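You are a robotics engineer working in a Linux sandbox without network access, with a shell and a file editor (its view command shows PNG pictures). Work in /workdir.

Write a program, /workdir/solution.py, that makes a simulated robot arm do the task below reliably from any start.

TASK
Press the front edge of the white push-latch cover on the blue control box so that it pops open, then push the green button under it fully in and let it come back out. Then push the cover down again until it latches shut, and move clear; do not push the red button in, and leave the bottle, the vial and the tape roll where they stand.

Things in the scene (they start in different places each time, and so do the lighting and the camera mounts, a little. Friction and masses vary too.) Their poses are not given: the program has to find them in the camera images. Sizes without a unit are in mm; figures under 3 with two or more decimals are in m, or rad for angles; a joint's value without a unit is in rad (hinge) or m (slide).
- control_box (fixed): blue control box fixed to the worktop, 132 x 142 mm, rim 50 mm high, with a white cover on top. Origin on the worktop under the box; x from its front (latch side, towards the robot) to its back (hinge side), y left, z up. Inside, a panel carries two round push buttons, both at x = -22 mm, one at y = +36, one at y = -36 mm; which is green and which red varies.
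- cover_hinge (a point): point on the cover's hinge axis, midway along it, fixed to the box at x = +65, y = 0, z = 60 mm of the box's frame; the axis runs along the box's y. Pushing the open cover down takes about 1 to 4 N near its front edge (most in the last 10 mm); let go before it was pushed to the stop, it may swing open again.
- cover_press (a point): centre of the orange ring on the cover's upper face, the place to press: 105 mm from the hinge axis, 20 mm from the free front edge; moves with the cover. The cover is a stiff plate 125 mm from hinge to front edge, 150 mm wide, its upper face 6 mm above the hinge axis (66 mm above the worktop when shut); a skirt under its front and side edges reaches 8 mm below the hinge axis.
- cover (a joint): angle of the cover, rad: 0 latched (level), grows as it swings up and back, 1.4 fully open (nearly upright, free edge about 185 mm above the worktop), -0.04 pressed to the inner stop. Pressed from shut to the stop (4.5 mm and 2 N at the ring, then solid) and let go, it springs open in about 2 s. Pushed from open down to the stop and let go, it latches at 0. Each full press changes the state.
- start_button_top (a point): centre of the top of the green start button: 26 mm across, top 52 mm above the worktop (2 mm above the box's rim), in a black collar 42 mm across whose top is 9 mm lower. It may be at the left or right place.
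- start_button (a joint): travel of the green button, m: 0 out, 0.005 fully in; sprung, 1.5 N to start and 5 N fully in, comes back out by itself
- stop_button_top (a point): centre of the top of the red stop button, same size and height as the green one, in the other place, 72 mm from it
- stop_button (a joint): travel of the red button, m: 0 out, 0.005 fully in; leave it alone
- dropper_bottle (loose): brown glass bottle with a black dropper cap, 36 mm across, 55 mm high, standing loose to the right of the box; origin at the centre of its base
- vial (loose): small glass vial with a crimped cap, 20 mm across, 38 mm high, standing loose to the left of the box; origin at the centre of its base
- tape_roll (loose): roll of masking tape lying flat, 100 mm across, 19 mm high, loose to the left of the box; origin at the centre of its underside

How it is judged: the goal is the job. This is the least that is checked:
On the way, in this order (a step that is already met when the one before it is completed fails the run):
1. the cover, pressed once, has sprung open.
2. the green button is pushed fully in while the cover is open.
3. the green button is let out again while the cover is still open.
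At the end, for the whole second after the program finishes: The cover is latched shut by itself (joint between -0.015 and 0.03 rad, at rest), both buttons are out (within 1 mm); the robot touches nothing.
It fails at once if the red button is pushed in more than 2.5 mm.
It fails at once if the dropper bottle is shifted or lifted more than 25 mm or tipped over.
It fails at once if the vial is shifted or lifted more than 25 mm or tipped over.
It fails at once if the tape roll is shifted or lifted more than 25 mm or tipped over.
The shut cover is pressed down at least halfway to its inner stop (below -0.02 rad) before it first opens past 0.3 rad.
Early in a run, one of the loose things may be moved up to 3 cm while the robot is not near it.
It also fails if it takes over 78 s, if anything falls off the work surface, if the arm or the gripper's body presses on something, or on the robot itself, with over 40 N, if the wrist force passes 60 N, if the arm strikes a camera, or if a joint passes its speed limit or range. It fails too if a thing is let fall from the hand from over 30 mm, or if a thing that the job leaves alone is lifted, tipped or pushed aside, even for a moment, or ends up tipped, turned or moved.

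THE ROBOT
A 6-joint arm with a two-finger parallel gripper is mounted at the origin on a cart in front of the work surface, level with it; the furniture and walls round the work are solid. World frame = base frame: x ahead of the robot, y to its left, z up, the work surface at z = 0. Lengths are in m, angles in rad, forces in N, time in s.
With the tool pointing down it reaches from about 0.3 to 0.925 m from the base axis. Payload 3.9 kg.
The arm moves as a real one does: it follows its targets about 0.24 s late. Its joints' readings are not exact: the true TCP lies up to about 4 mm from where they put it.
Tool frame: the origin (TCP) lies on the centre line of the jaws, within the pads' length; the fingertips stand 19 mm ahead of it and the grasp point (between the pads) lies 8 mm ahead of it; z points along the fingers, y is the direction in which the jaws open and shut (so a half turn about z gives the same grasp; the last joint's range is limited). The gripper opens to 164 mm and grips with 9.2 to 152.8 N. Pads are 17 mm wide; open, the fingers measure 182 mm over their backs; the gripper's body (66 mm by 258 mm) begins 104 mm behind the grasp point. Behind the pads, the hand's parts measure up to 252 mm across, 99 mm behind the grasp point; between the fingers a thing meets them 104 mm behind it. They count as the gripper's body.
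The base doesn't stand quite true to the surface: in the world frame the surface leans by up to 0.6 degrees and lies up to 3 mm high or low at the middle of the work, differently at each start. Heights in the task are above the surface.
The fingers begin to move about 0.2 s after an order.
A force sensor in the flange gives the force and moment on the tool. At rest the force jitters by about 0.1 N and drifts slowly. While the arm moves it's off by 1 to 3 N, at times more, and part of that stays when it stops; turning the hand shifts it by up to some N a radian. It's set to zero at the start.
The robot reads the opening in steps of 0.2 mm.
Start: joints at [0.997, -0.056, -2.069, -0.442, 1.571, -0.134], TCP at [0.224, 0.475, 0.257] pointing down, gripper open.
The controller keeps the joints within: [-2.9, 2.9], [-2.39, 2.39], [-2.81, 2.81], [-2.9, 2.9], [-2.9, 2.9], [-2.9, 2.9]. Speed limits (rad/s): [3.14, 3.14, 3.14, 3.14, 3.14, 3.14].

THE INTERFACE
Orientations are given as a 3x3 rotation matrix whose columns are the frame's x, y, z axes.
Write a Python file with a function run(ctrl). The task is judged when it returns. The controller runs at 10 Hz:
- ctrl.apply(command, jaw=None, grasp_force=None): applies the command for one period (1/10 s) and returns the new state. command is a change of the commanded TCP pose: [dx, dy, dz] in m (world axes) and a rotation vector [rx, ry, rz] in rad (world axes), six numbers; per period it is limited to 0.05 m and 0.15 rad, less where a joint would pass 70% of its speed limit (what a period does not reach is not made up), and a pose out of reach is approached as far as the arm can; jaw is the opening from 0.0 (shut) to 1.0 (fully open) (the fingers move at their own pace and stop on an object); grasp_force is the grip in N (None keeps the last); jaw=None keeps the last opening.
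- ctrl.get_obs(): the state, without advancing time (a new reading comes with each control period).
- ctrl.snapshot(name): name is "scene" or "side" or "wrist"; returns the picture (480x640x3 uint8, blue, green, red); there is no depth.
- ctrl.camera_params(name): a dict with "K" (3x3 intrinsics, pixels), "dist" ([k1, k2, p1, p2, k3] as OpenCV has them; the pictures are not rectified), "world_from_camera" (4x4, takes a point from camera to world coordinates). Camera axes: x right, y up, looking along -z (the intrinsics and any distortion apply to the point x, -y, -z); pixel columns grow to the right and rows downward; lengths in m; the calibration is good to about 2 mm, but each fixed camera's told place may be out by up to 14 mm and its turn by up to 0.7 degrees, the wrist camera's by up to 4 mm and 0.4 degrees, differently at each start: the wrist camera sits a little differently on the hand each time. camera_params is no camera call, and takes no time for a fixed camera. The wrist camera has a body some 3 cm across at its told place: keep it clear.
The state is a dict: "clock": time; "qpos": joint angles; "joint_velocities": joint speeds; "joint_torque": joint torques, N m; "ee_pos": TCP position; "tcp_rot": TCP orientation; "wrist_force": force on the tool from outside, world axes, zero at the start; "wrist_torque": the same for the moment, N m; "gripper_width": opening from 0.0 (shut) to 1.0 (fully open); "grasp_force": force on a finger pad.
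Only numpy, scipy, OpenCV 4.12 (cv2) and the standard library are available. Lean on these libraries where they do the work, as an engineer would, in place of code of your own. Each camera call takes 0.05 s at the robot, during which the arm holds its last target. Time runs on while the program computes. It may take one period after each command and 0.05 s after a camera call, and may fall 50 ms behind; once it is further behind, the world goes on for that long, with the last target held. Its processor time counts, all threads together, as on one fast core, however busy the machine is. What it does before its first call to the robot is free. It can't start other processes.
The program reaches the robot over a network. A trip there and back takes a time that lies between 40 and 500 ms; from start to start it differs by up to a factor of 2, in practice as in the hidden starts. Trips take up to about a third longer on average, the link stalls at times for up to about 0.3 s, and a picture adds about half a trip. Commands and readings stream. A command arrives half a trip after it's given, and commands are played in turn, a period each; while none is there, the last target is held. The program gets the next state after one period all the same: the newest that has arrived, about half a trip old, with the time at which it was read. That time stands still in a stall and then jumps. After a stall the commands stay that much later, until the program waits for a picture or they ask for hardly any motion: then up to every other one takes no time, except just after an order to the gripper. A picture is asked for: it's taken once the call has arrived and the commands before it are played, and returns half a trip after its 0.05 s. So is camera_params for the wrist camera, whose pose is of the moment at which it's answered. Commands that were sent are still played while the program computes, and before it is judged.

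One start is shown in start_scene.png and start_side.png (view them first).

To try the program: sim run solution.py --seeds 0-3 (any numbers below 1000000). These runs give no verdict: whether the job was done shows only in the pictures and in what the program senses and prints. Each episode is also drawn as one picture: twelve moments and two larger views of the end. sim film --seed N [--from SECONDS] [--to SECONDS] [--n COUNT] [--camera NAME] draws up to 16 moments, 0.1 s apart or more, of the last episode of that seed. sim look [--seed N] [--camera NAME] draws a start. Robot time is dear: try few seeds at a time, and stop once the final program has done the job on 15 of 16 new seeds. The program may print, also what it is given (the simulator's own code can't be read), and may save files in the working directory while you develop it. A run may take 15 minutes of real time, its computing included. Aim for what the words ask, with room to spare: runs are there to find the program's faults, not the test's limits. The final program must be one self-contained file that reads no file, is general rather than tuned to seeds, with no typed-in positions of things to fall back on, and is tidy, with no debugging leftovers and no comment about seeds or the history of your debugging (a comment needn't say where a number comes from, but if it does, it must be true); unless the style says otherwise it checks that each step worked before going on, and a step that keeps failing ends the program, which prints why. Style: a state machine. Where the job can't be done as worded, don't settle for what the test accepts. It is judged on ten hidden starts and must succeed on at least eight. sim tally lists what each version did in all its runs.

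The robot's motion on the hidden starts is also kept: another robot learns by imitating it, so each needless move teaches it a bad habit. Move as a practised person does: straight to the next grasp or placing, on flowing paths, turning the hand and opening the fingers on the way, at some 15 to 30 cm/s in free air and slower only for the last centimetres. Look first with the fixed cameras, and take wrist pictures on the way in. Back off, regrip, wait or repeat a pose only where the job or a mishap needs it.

View /workdir/start_scene.png

View /workdir/start_side.png

```bash
cd /workdir; ls -la; sim --help; sim run --help; sim look --help; sim film --help; nproc; python3 -V
```

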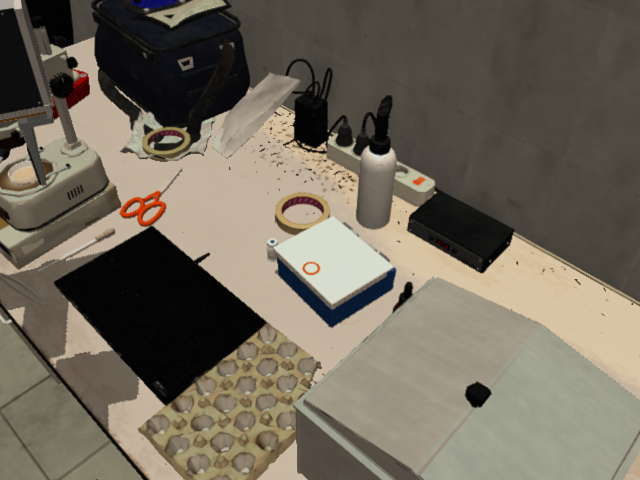

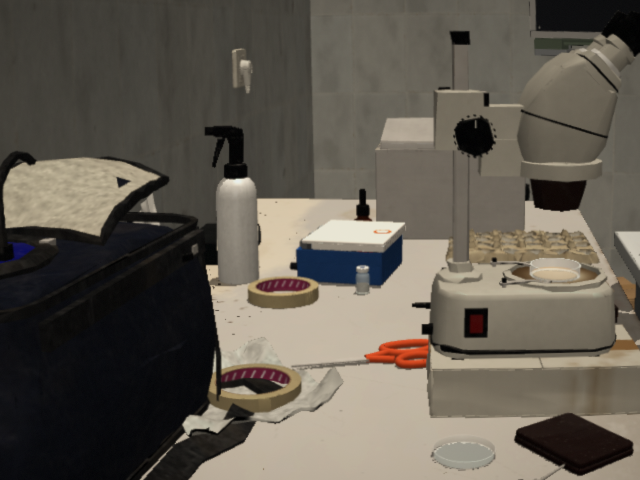

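```text
total 716
drwxr-xr-x  3 agent agent   4096 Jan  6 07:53 .
drwxr-xr-x 23 root  root    4096 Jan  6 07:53 ..
drwxr-xr-x  2 agent agent   4096 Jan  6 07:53 pics
-rw-r--r--  1 agent agent 393085 Jan  1  1970 start_scene.png
-rw-r--r--  1 agent agent 326689 Jan  1  1970 start_side.png
usage: sim [-h] {run,look,film,tally} ...

positional arguments:
  {run,look,film,tally}

options:
  -h, --help            show this help message and exit
usage: sim run [-h] [--seeds SEEDS] [--film] program

positional arguments:
  program

options:
  -h, --help     show this help message and exit
  --seeds SEEDS
  --film
usage: sim look [-h] [--seed SEED] [--camera CAMERA]

options:
  -h, --help       show this help message and exit
  --seed SEED
  --camera CAMERA
usage: sim film [-h] [--seed SEED] [--from START] [--to STOP] [--n N]
                [--camera CAMERA]

options:
  -h, --help       show this help message and exit
  --seed SEED
  --from START
  --to STOP
  --n N
  --camera CAMERA
4
Python 3.13.15
```

```bash
cd /workdir; for s in 0 1 2 3; do for c in scene side wrist; do sim look --seed $s --camera $c; done; done; ls pics; sim tally
```

```text
picture: /workdir/pics/look_1.png
picture: /workdir/pics/look_2.png
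picture: /workdir/pics/look_3.png
picture: /workdir/pics/look_4.png
picture: /workdir/pics/look_5.png
picture: /workdir/pics/look_6.png
picture: /workdir/pics/look_7.png
picture: /workdir/pics/look_8.png
picture: /workdir/pics/look_9.png
picture: /workdir/pics/look_10.png
picture: /workdir/pics/look_11.png
picture: /workdir/pics/look_12.png
look_1.png
look_10.png
look_11.png
look_12.png
look_2.png
look_3.png
look_4.png
look_5.png
look_6.png
look_7.png
look_8.png
look_9.png
no runs yet
```

```bash
cd /workdir; python3 -c "
import cv2,numpy as np
I=[cv2.imread(f'pics/look_{i}.png') for i in range(1,13)]
print([i.shape for i in I])
cv2.imwrite('m.png',np.vstack([np.hstack(I[3*k:3*k+3]) for k in range(4)]))"
```

View /workdir/m.png

```text
[(480, 640, 3), (480, 640, 3), (480, 640, 3), (480, 640, 3), (480, 640, 3), (480, 640, 3), (480, 640, 3), (480, 640, 3), (480, 640, 3), (480, 640, 3), (480, 640, 3), (480, 640, 3)]
```

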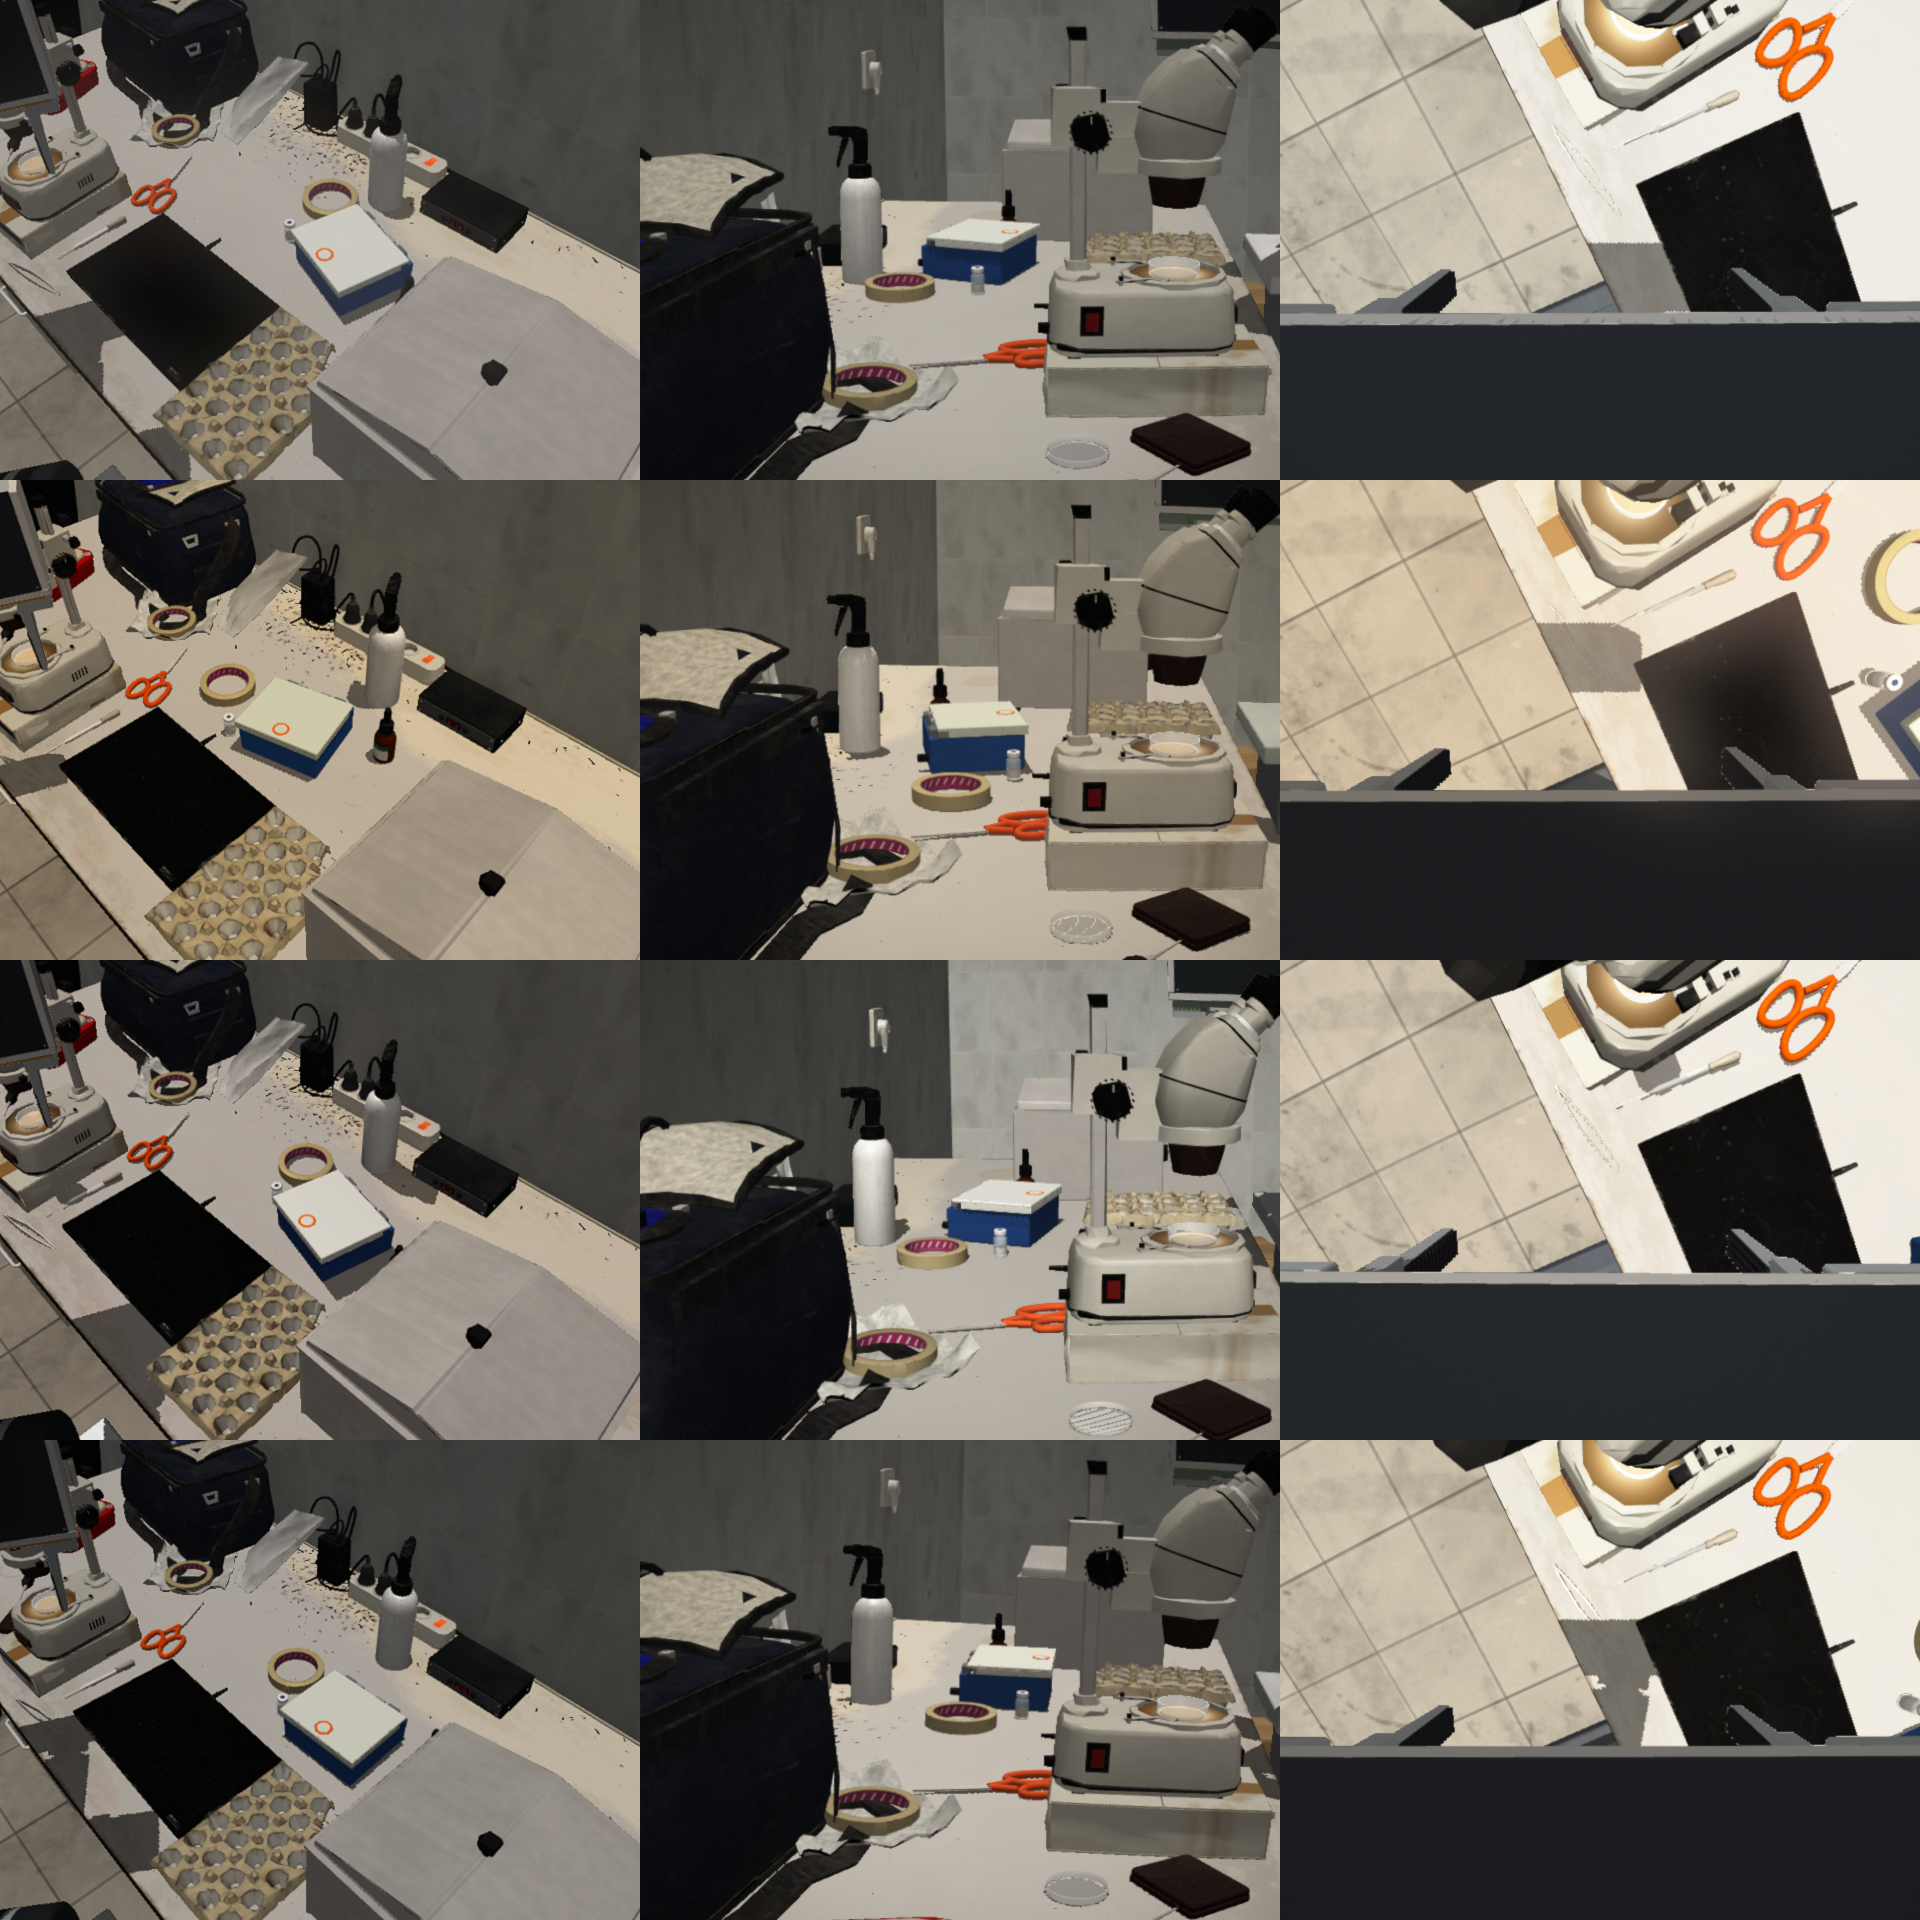

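```bash
cd /workdir; mkdir -p d; cat > probe.py <<'E'
import numpy as np, cv2, pickle, time
def run(ctrl):
    np.set_printoptions(precision=4,suppress=True)
    o=ctrl.get_obs(); print(o)
    D={'obs':o}
    for n in ['scene','side','wrist']:
        p=ctrl.camera_params(n); print(n,p, ctrl.get_obs()['clock'])
        D[n]=(ctrl.snapshot(n),p); print(ctrl.get_obs()['clock'])
    for i in range(12):
        o=ctrl.apply([0]*6,jaw=0.0); print(o['clock'],o['gripper_width'],o['wrist_force'])
    for i in range(15): o=ctrl.apply([0]*6,jaw=0.0)
    print(o)
    D['w2']=(ctrl.snapshot('wrist'),ctrl.camera_params('wrist'))
    pickle.dump(D,open(f'd/p_{int(D["scene"][0].sum())}.pkl','wb'))
E
sim run probe.py --seeds 0; ls d
```

```text
seed 0: ran (5.92 s)
  peaks (forces smoothed over 0.04 s; joint_speed as a share of its limit): {'wrist_N': 0.04, 'joint_speed': 0.0}
  printed:
    {'clock': 0.0, 'qpos': array([ 0.9968, -0.056 , -2.069 , -0.4414,  1.5708, -0.1342]), 'joint_velocities': array([ 0.0016, -0.0009, -0.0025, -0.0014, -0.0022,  0.0003]), 'joint_torque': array([ -0.0086, -26.5986,  33.1696,  -7.8379,  -0.0133,   0.02  ]), 'ee_pos': array([0.2235, 0.4749, 0.2572]), 'tcp_rot': array([[ 0.4257,  0.9048, -0.0004],
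           [ 0.9048, -0.4257, -0.0007],
           [-0.0008, -0.0001, -1.    ]]), 'wrist_force': array([0., 0., 0.]), 'wrist_torque': array([-0.0001, -0.0007,  0.0004]), 'grasp_force': 0.0, 'gripper_width': 0.9999512373521882}
    scene {'K': array([[619.9247,   0.    , 318.3008],
           [  0.    , 619.9247, 224.2003],
           [  0.    ,   0.    ,   1.    ]]), 'dist': array([-0.0713,  0.    ,  0.    ,  0.    ,  0.    ]), 'world_from_camera': array([[ 0.6905,  0.5126, -0.5103,  0.0871],
           [-0.7224,  0.4544, -0.5211, -0.2959],
           [-0.0352,  0.7285,  0.6841,  0.7536],
           [ 0.    ,  0.    ,  0.    ,  1.    ]])} 0.0
    0.2333
    side {'K': array([[908.847 ,   0.    , 331.7008],
           [  0.    , 908.847 , 231.1289],
           [  0.    ,   0.    ,   1.    ]]), 'dist': array([-0.3399,  0.    ,  0.    ,  0.    ,  0.    ]), 'world_from_camera': array([[-0.9872,  0.0256, -0.1577,  0.3948],
           [-0.1595, -0.2168,  0.9631,  1.5121],
           [-0.0095,  0.9759,  0.2181,  0.3526],
           [ 0.    ,  0.    ,  0.    ,  1.    ]])} 0.2333
    0.6083
    wrist {'K': array([[401.8744,   0.    , 326.1514],
           [  0.    , 401.8744, 237.7779],
           [  0.    ,   0.    ,   1.    ]]), 'dist': array([-0.014,  0.   ,  0.   ,  0.   ,  0.   ]), 'world_from_camera': array([[ 0.9049,  0.4155,  0.0926,  0.2654],
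           [-0.4257,  0.8825,  0.1998,  0.5418],
           [ 0.0013, -0.2203,  0.9754,  0.4715],
           [ 0.    ,  0.    ,  0.    ,  1.    ]])} 0.8167
    1.1833
    1.2833 0.9999512373521882 [ 0.1792 -0.1847 -0.0066]
    1.3667 0.9999512373521882 [-0.2127  0.3015  0.14  ]
    1.475 0.9999512373521882 [-0.112  -0.1514 -0.1749]
    1.55 0.9999512373521882 [ 0.1278 -0.2024 -0.0486]
    1.6833 0.9364622699012556 [-0.0579  0.2227 -0.0325]
    1.75 0.879586736559795 [ 0.446  -0.0234 -0.2089]
    1.875 0.7671583566987686 [-0.183   0.0009  0.0714]
    1.9833 0.6692795318785809 [ 0.1452 -0.2709 -0.0901]
    2.0917 0.5700780202364988 [ 0.1702 -0.2409 -0.1556]
    2.15 0.5171705473607217 [ 0.0992  0.0395 -0.2241]
    2.2833 0.3968060465683286 [-0.0581 -0.2846 -0.0535]
    2.3667 0.32009021089845174 [-0.1599  0.1562 -0.1822]
    {'clock': 3.875, 'qpos': array([ 0.9968, -0.056 , -2.0689, -0.4414,  1.5708, -0.1342]), 'joint_velocities': array([ 0.0014, -0.0018, -0.0007, -0.0006,  0.0022, -0.0007]), 'joint_torque': array([ -0.0406, -26.7461,  33.1534,  -7.7624,   0.0259,   0.0042]), 'ee_pos': array([0.2235, 0.4749, 0.2572]), 'tcp_rot': array([[ 0.4257,  0.9048, -0.0004],
           [ 0.9048, -0.4257, -0.0006],
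           [-0.0007, -0.0001, -1.    ]]), 'wrist_force': array([ 0.1572, -0.2288, -0.1526]), 'wrist_torque': array([0.0025, 0.0031, 0.0018]), 'grasp_force': 0.0, 'gripper_width': 0.002645373643788857}
seed 0 drawn, picture: /workdir/pics/film_1_0.png
1 run
p_94051341.pkl
```

```bash
cd /workdir; cat > geo.py <<'E'
import numpy as np, cv2, pickle
np.set_printoptions(precision=4,suppress=True)
F=np.diag([1,-1,-1.])
def ray(p,uv):
    n=cv2.undistortPoints(np.array(uv,float).reshape(-1,1,2),p['K'],p['dist']).reshape(-1,2)
    T=p['world_from_camera']; d=np.c_[n,np.ones(len(n))]@F@T[:3,:3].T
    return T[:3,3],d/np.linalg.norm(d,axis=1)[:,None]
def plane(p,uv,z):
    o,d=ray(p,uv); return o+d*((z-o[2])/d[:,2])[:,None]
def tri(pa,a,pb,b):
    A=np.zeros((3,3));B=np.zeros(3)
    for p,u in((pa,a),(pb,b)):
        o,d=ray(p,u);M=np.eye(3)-np.outer(d[0],d[0]);A+=M;B+=M@o
    return np.linalg.solve(A,B)
E
python3 -c "
from geo import *
D=pickle.load(open('d/p_94051341.pkl','rb'))
s,p=D['scene'];d,q=D['side']
o=D['obs'];T=np.eye(4);T[:3,:3]=o['tcp_rot'];T[:3,3]=o['ee_pos']
print(np.linalg.inv(T)@D['wrist'][1]['world_from_camera'])
print('ring',plane(p,[324,254],.066),tri(p,[324,254],q,[370,231]))
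print('cover',plane(p,[[289,233],[356,204],[413,265],[339,296]],.066))
print('spray top',tri(p,[396,76],q,[215,128]),'base',plane(p,[386,203],0))
print('case',plane(p,[[310,388],[450,256],[555,303]],.2), tri(p,[450,256],q,[368,120]))
print('micro',plane(p,[[130,195],[25,255]],.0),tri(p,[68,72],q,[450,131]))
cv2.imwrite('m.png',cv2.resize(np.vstack([np.hstack([s,d]),np.hstack([D['wrist'][0],D['w2'][0]])]),None,fx=1.5,fy=1.5))
"
```

View /workdir/m.png

View /workdir/pics/film_1_0.png

```text
[[ 0.0001  0.9756  0.2195  0.0782]
 [ 1.      0.0002 -0.0014  0.0094]
 [-0.0014  0.2195 -0.9756 -0.2143]
 [ 0.      0.      0.      1.    ]]
ring [[0.5574 0.175  0.066 ]] [0.5584 0.1804 0.0555]
cover [[0.554  0.2489 0.066 ]
 [0.6777 0.2148 0.066 ]
 [0.6299 0.059  0.066 ]
 [0.5105 0.101  0.066 ]]
spray top [0.7872 0.2348 0.2304] base [[0.7729 0.2244 0.    ]]
case [[ 0.3174 -0.037   0.2   ]
 [ 0.5664 -0.0349  0.2   ]
 [ 0.5846 -0.1675  0.2   ]] [ 0.5779 -0.0309  0.196 ]
micro [[ 0.4687  0.6051  0.    ]
 [ 0.25    0.6096 -0.    ]] [0.431  0.6315 0.2619]
```

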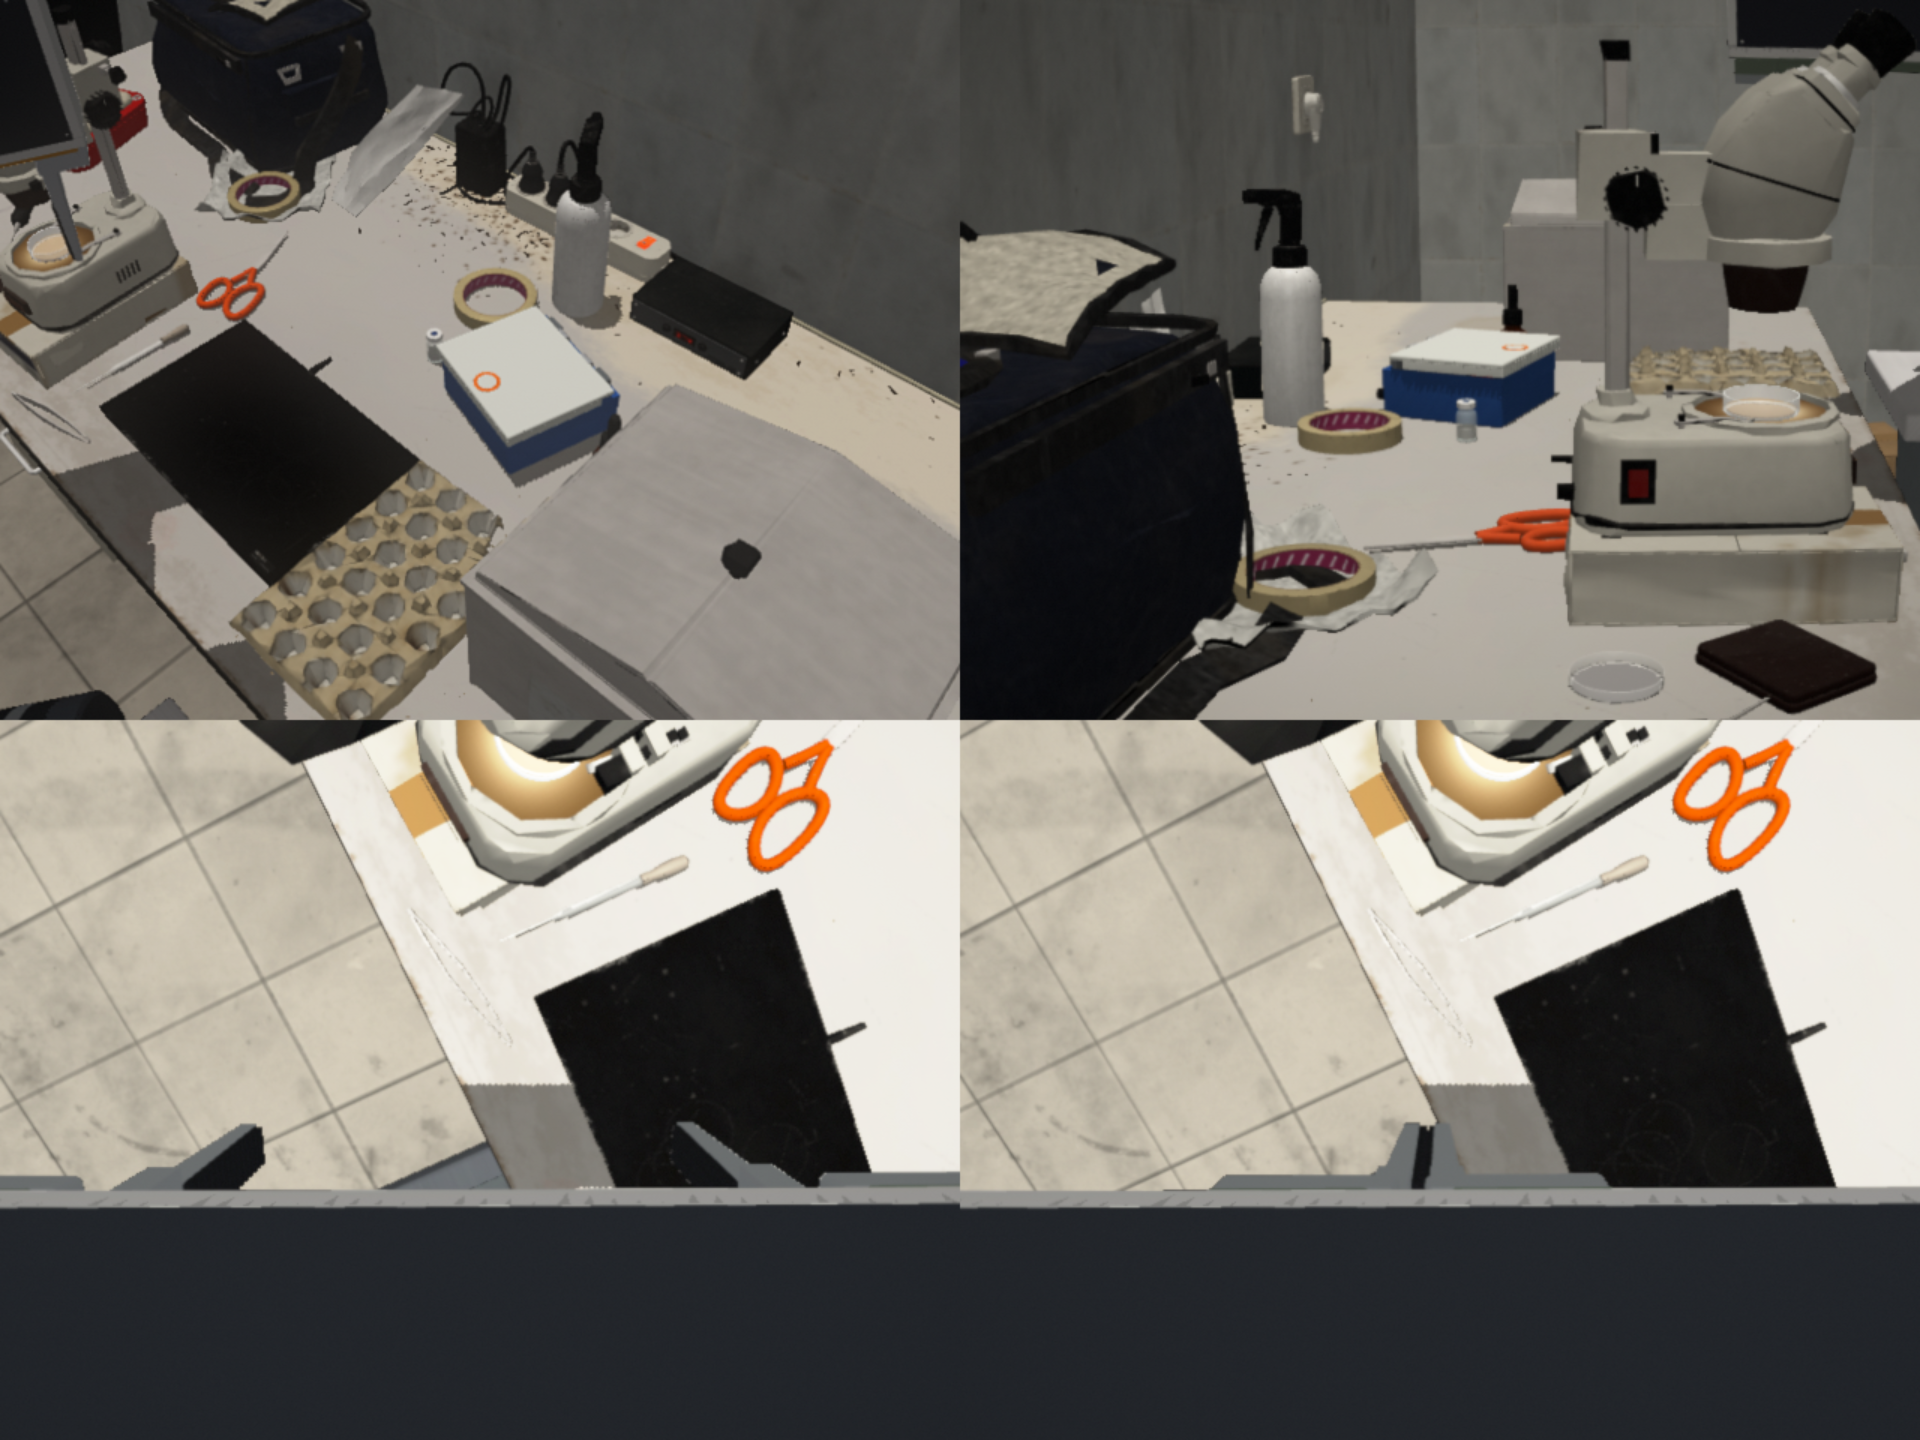

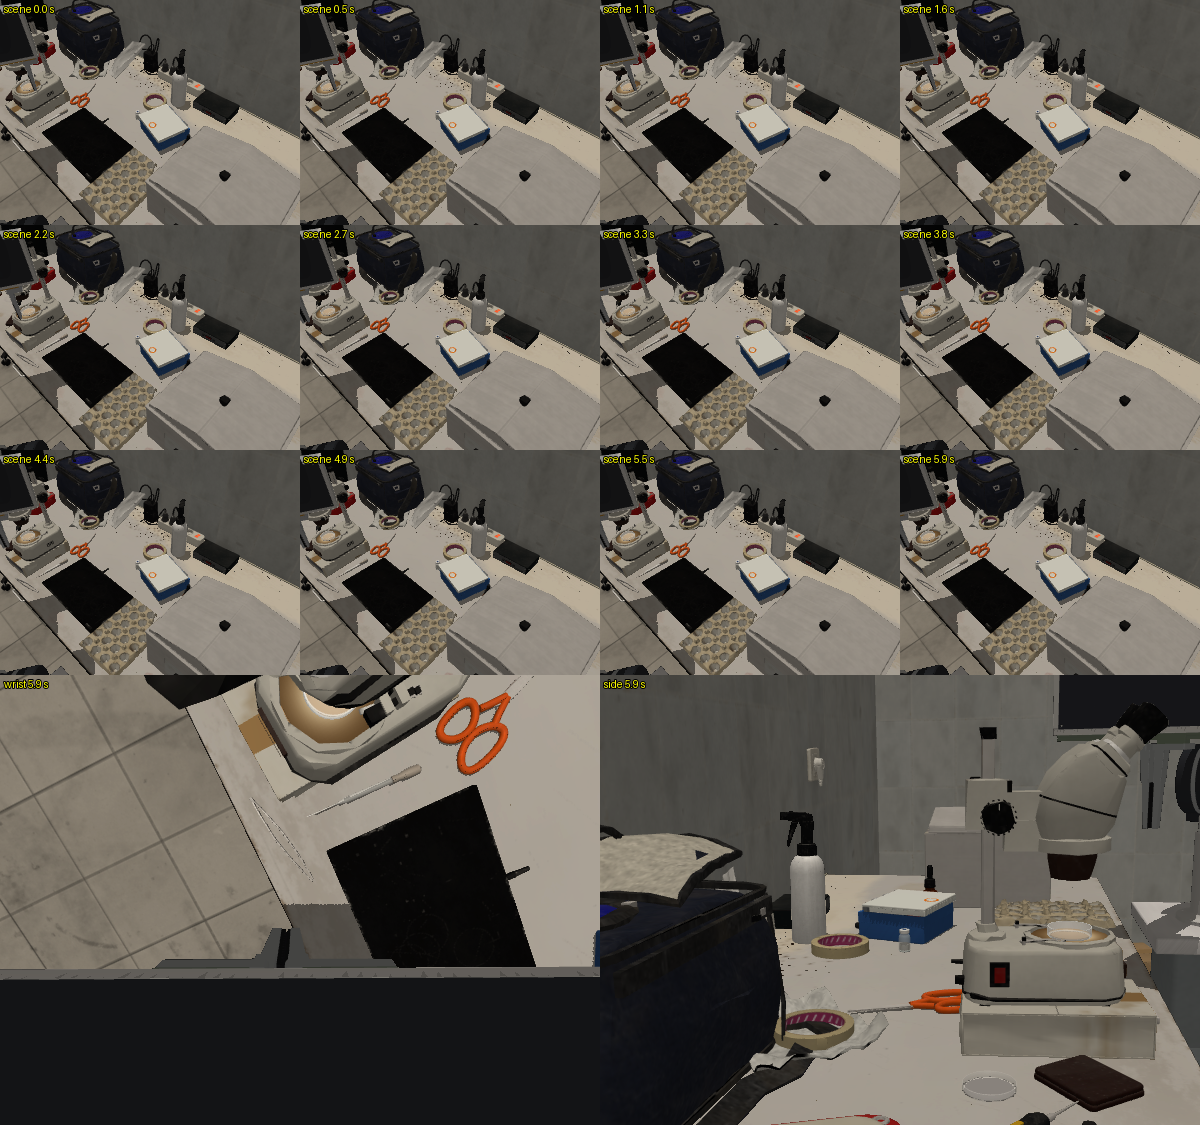

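```bash
cd /workdir; mkdir -p looks; for s in $(seq 0 39); do f=$(sim look --seed $s --camera scene | awk '{print $2}'); cp $f looks/s$s.png; done; python3 -c "
import cv2,numpy as np
I=[cv2.imread(f'looks/s{i}.png')[130:370,190:490] for i in range(40)]
cv2.imwrite('m.png',np.vstack([np.hstack(I[7*k:7*k+7]) for k in range(5)]))"
```

View /workdir/m.png

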